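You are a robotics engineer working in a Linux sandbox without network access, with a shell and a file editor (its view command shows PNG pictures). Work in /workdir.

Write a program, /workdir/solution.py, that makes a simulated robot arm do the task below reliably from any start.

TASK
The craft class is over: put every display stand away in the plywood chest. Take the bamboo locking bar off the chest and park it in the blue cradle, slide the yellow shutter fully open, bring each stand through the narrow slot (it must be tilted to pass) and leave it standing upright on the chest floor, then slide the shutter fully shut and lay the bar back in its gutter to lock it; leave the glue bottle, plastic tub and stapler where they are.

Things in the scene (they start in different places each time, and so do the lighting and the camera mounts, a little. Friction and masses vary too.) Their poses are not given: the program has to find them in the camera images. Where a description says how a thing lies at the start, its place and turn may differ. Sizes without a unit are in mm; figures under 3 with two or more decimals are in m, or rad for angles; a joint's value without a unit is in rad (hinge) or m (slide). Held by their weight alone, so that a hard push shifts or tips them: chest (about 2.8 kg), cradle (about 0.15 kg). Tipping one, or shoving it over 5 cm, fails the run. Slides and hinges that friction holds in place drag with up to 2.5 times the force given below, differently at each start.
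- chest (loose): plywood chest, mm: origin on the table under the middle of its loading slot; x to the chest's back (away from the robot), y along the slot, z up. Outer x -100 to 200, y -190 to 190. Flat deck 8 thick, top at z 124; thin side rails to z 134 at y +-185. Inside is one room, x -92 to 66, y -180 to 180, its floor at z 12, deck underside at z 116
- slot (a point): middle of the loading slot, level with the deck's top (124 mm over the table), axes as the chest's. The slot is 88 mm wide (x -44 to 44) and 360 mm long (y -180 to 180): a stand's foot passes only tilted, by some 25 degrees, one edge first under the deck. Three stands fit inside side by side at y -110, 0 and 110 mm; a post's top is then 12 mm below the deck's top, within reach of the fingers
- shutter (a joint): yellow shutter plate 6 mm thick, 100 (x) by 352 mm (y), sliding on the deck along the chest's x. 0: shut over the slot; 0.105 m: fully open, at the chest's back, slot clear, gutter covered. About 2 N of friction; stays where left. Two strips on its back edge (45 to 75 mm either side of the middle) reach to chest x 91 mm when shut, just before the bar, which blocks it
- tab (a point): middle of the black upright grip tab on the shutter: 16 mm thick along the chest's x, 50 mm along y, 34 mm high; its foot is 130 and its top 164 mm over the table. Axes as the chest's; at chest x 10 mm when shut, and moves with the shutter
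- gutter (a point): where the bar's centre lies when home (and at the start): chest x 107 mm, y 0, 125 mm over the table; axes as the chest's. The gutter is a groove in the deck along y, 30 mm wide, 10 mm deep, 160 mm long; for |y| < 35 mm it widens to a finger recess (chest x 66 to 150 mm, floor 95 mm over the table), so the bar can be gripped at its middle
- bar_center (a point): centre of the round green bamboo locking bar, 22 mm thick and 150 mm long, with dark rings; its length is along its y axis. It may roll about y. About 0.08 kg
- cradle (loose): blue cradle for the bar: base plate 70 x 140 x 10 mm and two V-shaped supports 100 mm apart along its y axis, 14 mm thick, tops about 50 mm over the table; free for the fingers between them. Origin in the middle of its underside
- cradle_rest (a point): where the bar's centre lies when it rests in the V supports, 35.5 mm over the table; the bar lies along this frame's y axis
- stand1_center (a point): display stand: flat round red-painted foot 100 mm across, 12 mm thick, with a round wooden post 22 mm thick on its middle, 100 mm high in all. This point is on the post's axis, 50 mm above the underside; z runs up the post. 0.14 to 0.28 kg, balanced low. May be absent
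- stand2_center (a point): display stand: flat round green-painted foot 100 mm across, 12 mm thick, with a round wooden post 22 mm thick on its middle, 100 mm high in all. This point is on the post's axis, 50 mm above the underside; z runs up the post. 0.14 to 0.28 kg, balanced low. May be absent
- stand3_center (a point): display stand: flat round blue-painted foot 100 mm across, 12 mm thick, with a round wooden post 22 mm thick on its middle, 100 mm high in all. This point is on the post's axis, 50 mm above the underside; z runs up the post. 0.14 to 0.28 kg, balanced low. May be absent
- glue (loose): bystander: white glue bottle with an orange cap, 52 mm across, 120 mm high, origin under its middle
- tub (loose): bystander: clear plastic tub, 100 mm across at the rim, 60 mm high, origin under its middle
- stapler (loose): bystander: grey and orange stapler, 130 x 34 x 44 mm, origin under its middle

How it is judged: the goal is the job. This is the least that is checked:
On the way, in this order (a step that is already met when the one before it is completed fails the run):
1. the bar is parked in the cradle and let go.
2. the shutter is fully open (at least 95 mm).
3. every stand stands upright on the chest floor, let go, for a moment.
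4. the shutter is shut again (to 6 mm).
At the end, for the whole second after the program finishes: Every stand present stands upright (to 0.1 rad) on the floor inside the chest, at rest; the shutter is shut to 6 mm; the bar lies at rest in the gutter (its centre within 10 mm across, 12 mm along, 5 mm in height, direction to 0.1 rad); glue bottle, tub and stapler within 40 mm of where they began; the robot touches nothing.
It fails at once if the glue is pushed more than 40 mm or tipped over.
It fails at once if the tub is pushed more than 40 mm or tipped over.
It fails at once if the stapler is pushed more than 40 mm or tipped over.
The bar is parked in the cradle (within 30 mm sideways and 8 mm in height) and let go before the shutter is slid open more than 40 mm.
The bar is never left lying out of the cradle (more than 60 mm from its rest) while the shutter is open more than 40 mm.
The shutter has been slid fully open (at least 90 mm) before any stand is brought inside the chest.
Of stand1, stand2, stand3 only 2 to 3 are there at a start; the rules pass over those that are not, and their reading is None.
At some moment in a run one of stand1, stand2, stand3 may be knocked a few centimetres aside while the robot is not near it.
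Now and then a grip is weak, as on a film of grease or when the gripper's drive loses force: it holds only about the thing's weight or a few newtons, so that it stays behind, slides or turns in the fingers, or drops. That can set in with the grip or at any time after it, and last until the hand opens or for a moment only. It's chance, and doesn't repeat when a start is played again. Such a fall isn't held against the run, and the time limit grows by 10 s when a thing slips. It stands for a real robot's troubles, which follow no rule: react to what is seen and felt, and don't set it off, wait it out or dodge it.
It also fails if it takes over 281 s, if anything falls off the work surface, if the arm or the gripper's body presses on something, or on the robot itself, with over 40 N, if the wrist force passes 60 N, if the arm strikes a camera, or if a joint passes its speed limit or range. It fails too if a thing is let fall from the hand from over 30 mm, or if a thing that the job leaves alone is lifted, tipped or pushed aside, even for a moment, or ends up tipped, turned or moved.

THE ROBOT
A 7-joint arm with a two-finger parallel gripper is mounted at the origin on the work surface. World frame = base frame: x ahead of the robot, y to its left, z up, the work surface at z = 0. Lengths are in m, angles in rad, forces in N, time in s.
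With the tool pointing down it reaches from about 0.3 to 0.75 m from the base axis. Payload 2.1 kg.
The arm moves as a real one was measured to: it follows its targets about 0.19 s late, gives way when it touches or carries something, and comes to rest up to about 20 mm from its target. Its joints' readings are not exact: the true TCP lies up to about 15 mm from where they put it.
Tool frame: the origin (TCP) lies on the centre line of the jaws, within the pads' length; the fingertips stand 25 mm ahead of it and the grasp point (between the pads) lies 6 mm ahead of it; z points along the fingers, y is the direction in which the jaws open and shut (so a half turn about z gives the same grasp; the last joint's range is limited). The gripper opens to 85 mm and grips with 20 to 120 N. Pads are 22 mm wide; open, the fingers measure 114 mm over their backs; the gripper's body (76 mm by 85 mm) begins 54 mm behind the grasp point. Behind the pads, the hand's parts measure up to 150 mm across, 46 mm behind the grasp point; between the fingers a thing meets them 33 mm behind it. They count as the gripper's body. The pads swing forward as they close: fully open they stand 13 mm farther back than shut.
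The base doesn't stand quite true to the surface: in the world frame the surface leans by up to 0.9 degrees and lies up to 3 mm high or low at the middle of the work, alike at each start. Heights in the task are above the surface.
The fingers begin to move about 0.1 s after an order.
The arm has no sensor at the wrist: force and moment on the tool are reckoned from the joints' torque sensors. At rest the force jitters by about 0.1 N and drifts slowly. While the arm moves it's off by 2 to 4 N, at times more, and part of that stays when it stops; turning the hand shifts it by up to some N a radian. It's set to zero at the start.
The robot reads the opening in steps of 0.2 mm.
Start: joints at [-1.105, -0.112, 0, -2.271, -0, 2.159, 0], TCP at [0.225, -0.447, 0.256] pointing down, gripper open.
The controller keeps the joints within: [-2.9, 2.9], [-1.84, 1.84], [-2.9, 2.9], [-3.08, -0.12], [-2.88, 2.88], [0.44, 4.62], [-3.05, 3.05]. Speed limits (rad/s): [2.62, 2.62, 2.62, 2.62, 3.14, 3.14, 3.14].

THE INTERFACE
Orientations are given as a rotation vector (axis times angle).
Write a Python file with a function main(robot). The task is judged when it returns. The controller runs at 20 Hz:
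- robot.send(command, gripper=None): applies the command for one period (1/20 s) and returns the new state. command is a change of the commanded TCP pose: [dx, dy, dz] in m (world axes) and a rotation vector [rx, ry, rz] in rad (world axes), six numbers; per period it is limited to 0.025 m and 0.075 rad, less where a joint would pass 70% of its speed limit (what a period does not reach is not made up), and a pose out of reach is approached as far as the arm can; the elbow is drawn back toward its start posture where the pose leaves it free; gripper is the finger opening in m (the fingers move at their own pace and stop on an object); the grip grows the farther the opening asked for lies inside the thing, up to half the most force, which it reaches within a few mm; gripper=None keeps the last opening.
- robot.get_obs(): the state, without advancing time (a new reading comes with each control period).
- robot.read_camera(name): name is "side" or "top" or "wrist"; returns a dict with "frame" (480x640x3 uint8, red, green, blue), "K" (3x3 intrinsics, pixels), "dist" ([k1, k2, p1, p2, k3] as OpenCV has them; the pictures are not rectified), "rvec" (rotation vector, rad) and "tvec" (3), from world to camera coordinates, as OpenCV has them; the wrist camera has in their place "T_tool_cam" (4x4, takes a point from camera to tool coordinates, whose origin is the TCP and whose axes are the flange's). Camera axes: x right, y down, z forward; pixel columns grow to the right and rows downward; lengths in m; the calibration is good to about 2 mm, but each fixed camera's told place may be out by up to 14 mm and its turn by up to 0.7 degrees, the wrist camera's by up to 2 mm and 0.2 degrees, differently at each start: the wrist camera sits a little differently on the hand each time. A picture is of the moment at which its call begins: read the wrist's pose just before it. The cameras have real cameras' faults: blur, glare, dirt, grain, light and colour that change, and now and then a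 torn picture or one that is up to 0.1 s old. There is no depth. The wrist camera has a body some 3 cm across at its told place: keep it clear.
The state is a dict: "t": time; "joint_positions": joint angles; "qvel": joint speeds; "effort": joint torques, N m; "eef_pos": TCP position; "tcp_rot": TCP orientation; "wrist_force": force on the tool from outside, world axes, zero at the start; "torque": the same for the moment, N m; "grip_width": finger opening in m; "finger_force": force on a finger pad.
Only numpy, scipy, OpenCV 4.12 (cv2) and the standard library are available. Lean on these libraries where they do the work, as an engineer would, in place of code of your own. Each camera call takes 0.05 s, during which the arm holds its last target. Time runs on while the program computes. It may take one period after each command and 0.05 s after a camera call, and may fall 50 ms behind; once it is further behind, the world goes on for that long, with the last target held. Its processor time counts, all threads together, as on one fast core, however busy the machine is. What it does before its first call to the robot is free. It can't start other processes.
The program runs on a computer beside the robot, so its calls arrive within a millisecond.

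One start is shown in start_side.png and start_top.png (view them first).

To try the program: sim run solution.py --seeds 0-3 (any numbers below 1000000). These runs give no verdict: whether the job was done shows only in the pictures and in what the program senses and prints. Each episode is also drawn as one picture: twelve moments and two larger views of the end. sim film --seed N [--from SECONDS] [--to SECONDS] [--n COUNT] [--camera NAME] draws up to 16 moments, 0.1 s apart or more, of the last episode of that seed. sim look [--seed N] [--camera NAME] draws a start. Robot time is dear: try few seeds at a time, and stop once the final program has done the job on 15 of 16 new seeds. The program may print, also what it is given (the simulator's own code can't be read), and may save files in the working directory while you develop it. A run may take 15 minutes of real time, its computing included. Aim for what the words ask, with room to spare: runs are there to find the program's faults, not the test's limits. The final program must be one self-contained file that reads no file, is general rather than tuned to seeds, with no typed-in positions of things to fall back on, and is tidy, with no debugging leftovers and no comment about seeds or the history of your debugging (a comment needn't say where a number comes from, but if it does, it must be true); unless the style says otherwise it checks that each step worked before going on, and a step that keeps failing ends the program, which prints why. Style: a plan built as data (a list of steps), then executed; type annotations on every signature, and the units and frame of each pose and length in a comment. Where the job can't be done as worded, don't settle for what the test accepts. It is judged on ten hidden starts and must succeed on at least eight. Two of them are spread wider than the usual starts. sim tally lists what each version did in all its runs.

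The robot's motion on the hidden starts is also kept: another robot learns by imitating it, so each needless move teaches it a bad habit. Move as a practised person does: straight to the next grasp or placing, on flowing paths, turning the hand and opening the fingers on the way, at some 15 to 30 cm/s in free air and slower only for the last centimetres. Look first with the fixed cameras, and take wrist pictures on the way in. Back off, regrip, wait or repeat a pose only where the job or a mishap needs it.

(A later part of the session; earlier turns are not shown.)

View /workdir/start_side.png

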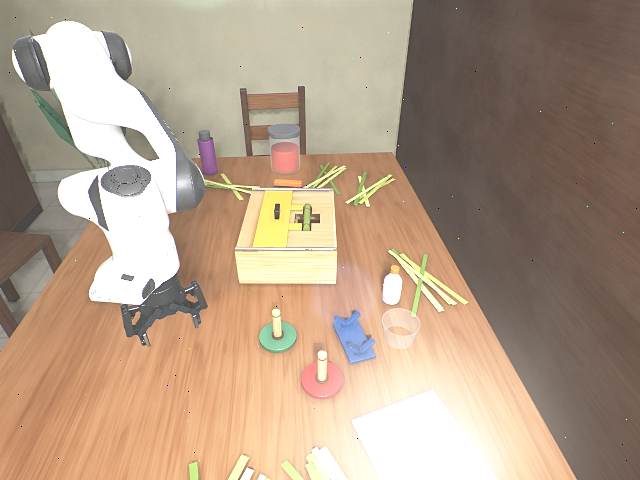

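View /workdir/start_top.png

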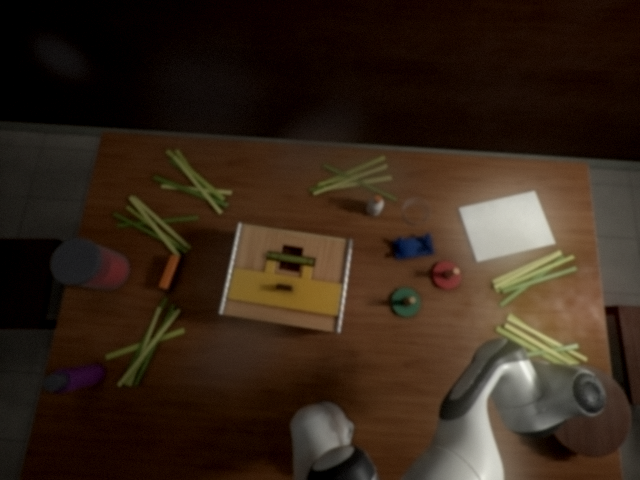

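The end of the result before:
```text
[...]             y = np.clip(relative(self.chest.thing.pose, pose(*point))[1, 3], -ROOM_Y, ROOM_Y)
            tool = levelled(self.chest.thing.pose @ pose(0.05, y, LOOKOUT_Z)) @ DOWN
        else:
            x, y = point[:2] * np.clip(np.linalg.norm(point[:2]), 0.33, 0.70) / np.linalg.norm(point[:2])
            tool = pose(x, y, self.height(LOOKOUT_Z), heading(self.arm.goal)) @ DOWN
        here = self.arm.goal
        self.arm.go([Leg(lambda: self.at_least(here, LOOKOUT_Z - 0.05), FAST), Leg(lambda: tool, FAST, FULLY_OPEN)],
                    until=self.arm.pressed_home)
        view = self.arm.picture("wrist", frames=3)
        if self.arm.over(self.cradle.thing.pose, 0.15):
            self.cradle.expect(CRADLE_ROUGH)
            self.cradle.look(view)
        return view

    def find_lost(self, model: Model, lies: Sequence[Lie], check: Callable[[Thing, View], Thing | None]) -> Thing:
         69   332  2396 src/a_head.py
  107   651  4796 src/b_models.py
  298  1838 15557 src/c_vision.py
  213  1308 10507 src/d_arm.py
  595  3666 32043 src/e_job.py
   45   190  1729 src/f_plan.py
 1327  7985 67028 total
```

```bash
cd /workdir && tail -c 3300 src/e_job.py; sim tally; cat devtail.py; cat summ.py; cat ed.py; cat fault.py
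```

```text
ver(self.cradle.thing.pose, 0.15):
            self.cradle.expect(CRADLE_ROUGH)
            self.cradle.look(view)
        return view

    def find_lost(self, model: Model, lies: Sequence[Lie], check: Callable[[Thing, View], Thing | None]) -> Thing:
        """Find a thing near where it was lost, or else wherever the fixed cameras see it.

        `lies` lists the ways it may lie; `check` fits a guess exactly.
        """
        def nearby(allowed: Callable[[Array], Array], points: Array) -> Array:
            return allowed(points) & (np.linalg.norm((points - self.last_known)[:, :2], axis=1) < 0.35)

        point = self.last_known
        for _ in range(3):
            view = self.lookout(point)
            guesses = (survey(view, model, rests, allowed, 7, behind) for rests, allowed, behind in lies)
            finds = [fit for guess in guesses if guess and (fit := check(guess, view))]
            if not finds:
                views = self.fixed_views()
                finds = [thing for rests, allowed, _ in lies
                         if (thing := find(views, model, rests, partial(nearby, allowed), 0.1))]
            elif (best := max(finds, key=lambda thing: thing.quality)).quality > 0.7:
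                return best
            if not finds:
                break
            point = max(finds, key=lambda thing: thing.quality).pose[:3, 3]
        raise Setback("it is nowhere to be seen")

    def find_bar(self) -> None:
        def check(guess: Thing, view: View) -> Thing | None:
            return self.look_at_loose_bar(Tracker(guess, BAR_LOOSE), view)

        def on_cradle(points: Array) -> Array:
            return ~self.on_table(points) & ~self.on_chest(points)

        lies = [(turns(24, np.pi, pose(z=self.height(BAR_RADIUS))), self.on_table, []),
                (turns(24, np.pi, pose(z=self.height(0.032))), on_cradle, [self.cradle.thing]),
                (turns(24, np.pi, pose(z=self.height(DECK_Z + 0.008))), self.on_chest, [])]
        self.bar_holder, self.bar = None, Tracker(handy(self.find_lost(BAR, lies, check)), BAR_LOOSE)

    def find_stand(self, colour: str) -> None:
        def check(guess: Thing, view: View) -> Thing | None:
            return self.look_at_stand(Tracker(guess, STAND_ASKEW), view)

        def on_free_floor(points: Array) -> Array:
            x, y, _ = apply(np.linalg.inv(self.chest.thing.pose), points).T
            free = np.all(np.abs(y[:, None] - self.stowed) > FOOT_RADIUS, axis=1)
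            return free & (np.abs(x) < FOOT_RADIUS) & (np.abs(y) < ROOM_Y)

        yaw = heading(self.chest.thing.pose)
        wedged = [pose(0.0, 0.0, self.height(0.10), yaw, tilt) for tilt in (-0.9, -0.6, -0.3, 0.3, 0.6, 0.9)]
        lies = [([pose(z=self.height(0.0))], self.on_table, []),
                ([pose(z=self.height(DECK_Z))], self.on_chest, []),
                ([pose(z=self.height(FLOOR_Z))], on_free_floor, [replace(self.chest.thing, model=ROOM)]),
                (wedged, self.on_chest, []),
                (turns(16, 2 * np.pi, pose(z=self.height(0.05), pitch=2.0)), self.on_table, [])]
        stand = self.find_lost(STANDS[colour], lies, check)
        if lean(stand.pose) > 1.2:
            raise Setback("it has fallen over, and this program cannot right it")
        self.stands[colour] = stand


versions 1-3: 17 runs
version 4, dev.py: 1 runs, on seeds 2; peak wrist force 11 N, highest fall 4 mm, largest shift of a thing to be left alone 0 mm
version 5, dev.py: 2 runs, on seeds 3-4; peak wrist force 11 N, highest fall 2 mm, largest shift of a thing to be left alone 0 mm
version 6, dev.py: 2 runs, on seeds 0-1; peak wrist force 6 N, highest fall 0 mm, largest shift of a thing to be left alone 0 mm
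version 7, dev.py: 4 runs, on seeds 5-8; peak wrist force 10 N, highest fall 1 mm, largest shift of a thing to be left alone 0 mm
version 8, f1.py: 1 runs, on seeds 9; peak wrist force 8 N, highest fall 121 mm, largest shift of a thing to be left alone 0 mm
version 9, f2.py: 1 runs, on seeds 10; peak wrist force 3 N, highest fall 59 mm, largest shift of a thing to be left alone 0 mm
version 10, f1.py: 1 runs, on seeds 9; peak wrist force 11 N, highest fall 64 mm, largest shift of a thing to be left alone 0 mm
version 11, f2.py: 1 runs, on seeds 10; peak wrist force 9 N, highest fall 66 mm, largest shift of a thing to be left alone 0 mm
version 12, f1.py: 1 runs, on seeds 9; peak wrist force 31 N, highest fall 29 mm, largest shift of a thing to be left alone 2 mm
version 13, f2.py: 1 runs, on seeds 10; peak wrist force 5 N, highest fall 50 mm, largest shift of a thing to be left alone 0 mm
version 14, dev.py: 8 runs, on seeds 11-18; peak wrist force 12 N, highest fall 1 mm, largest shift of a thing to be left alone 0 mm
version 15, dev.py: 2 runs, on seeds 17-18; peak wrist force 11 N, highest fall 1 mm, largest shift of a thing to be left alone 0 mm
The program as it stands hasn't run.


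# ---- development recorder
import pickle, time, traceback
_main=main; REC={'ticks':[],'pics':[],'looks':[],'ev':[]}
class _R:
    def __init__(s,r): s.r=r
    def get_obs(s): return s.r.get_obs()
    def send(s,c,g=None): return s.r.send(c,g)
    def read_camera(s,n):
        o=s.r.get_obs();c=s.r.read_camera(n);REC['pics'].append((n,o,c));return c
_tick=Arm.tick
def tick(s,*a,**k):
    _tick(s,*a,**k);REC['ticks'].append((s.state,s.expected.copy(),s.course,s.trim.copy(),s.lead[-1].copy(),s.bias.copy(),s.sent.copy()))
Arm.tick=tick
_n={id(ROOM):'room',id(DECK):'deck',id(CHEST):'chest',id(BAR):'bar',id(CRADLE):'cradle',**{id(m):c for c,m in STANDS.items()}}
_p=lambda t:None if t is None else (_n[id(t.model)],t.pose,t.shutter,t.quality)
_refine=refine
def refine(view,start,freedom,radii,behind=(),ahead=()):
    r=_refine(view,start,freedom,radii,behind,ahead)
    REC['looks'].append((len(REC['pics'])-1,_p(start),_p(r),[_p(t) for t in behind],[_p(t) for t in ahead],view.from_world));return r
def _wrap(n):
    f=getattr(Job,n)
    def g(s,*a,**k):
        REC['ev'].append((s.arm.state['t'],n));return f(s,*a,**k)
    setattr(Job,n,g)
for n in [k for k,v in vars(Job).items() if k in ('reach','set_down','let_go','put_bar','slide_shutter','stow_stand','recover','take_bar','take_stand','pass_slot','right_stand')]: _wrap(n)
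_print=print
def print(*a):
    _print(f"[{REC['ticks'][-1][0]['t'] if REC['ticks'] else 0:.1f}]",*a)
def main(robot):
    try: _main(_R(robot))
    except Exception: _print(traceback.format_exc())
    rid=str(time.time_ns())[-11:-6]
    P=REC.pop('pics');REC['n']=len(P)
    for k in range(0,len(P),40): pickle.dump(P[k:k+40],open(f'/workdir/data/run_{rid}_{k}.pkl','wb'))
    pickle.dump(REC,open(f'/workdir/data/run_{rid}.pkl','wb'));_print('rec',rid)
import pickle,sys,numpy as np,dbg,cv2
S=dbg.load('abc');np.set_printoptions(precision=1,suppress=True,linewidth=200)
ims=[]
for rid in sys.argv[1:]:
    R=dbg.rec(rid);T=R['ticks'];t=np.array([k[0]['t'] for k in T])
    F=np.array([k[0]['wrist_force']-k[5] for k in T]);E=np.array([k[2]-k[1] for k in T])[:,:3]*1e3
    ev=R['ev'];out=[]
    for (a,n),(b,m) in zip(ev,ev[1:]):
        if n=='pass_slot' and m=='set_down':
            w=(t>b-2.3)&(t<b+.5);out.append(f"slot F{np.linalg.norm(F[w],axis=1).max():.1f} e{np.abs(E[w][:,[0,2]]).max(0)}")
        if n=='set_down':
            k=np.searchsorted(t,b);out.append(f"down dz{E[k,2]:.1f} F{F[k,2]:.1f}")
    print(rid,' | '.join(out))
    q={}
    for i,st,r,b,a,fw in R['looks']:
        if R['pics'][i][0]=='wrist': q.setdefault(st[0],[]).append(r[3] if r else 0)
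    print('    q',{k:(len(v),round(min(v),2),round(float(np.median(v)),2)) for k,v in q.items()})
    L=[l for l in R['looks'] if l[2]]
    lb=[l for l in L if l[1][0]=='bar'][-1];lc=[l for l in L if l[1][0]=='chest']
    print('    bar',lb[2][1][:3,3]*1e3,'shutter',round(lc[-1][2][2]*1e3,1),'max',round(max(l[2][2] for l in lc)*1e3,1),'chest moved',(lc[-3][2][1]-[l for l in lc if R['pics'][l[0]][0]=='wrist'][1][2][1])[:3,3]*1e3,
      'placed',[(l[2][1][:3,3]*0+S.relative(l[3][0][1],l[2][1])[:3,3])*1e3 for l in L if l[3] and l[3][0][0]=='room'])
    g=np.array([(k[0]['grip_width'],k[0]['finger_force']) for k in T]);w=(g[:,0]<.0235)&(g[:,1]<45);w=w&np.roll(w,1)&np.roll(w,2)
    if w.any(): print('    weak at',t[w][np.r_[True,np.diff(t[w])>.5]],g[w,1][np.r_[True,np.diff(t[w])>.5]])
class Ed:
    def __init__(s,f): s.f='/workdir/src/'+f;s.s=open(s.f).read()
    def __call__(s,a,b):
        assert s.s.count(a)==1,(s.s.count(a),a);s.s=s.s.replace(a,b);open(s.f,'w').write(s.s)
    def span(s,a,b,c):
        i=s.s.index(a);j=s.s.index(b,i) if b else len(s.s);s.s=s.s[:i]+c+s.s[j:];open(s.f,'w').write(s.s)
# usage: python3 fault.py out.py "[('bar',lambda c,h:...),...]"   c: object pos in chest frame (mm), tilt deg
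import sys
open(sys.argv[1],'w').write(open('dev.py').read()+'''
FAULTS=%s
_J=[];_ji=Job.__init__
def ji(s,r): _ji(s,r);_J.append(s)
Job.__init__=ji
_send=_R.send;_left=[0,0]
def send(s,c,g=None):
    j=_J[0]
    if FAULTS and j.held is not None and _left[0]==0 and j.arm.width>.015:
        f=FAULTS[0];o=relative(j.chest.thing.pose,j.arm.tool@j.held.thing.pose)
        if (j.held.thing.model is BAR)==(f[0]=='bar') and f[1](*o[:3,3]*1e3,np.degrees(lean(o))):
            FAULTS.pop(0);_left[:]=f[2:] or (5,.028);print('FAULT',f[0],(o[:3,3]*1e3).round(),round(np.degrees(lean(o))))
    if _left[0]: _left[0]-=1;g=_left[1]
    return _send(s,c,g)
_R.send=send
_fl=Job.find_lost
def fl(s,*a):
    r=_fl(s,*a);print('found',(coordinates(relative(s.chest.thing.pose,r.pose))*[1e3,1e3,1e3,57,57,57]).round(),round(r.quality,2),len(REC['pics'])-1);return r
Job.find_lost=fl
'''%sys.argv[2])
```

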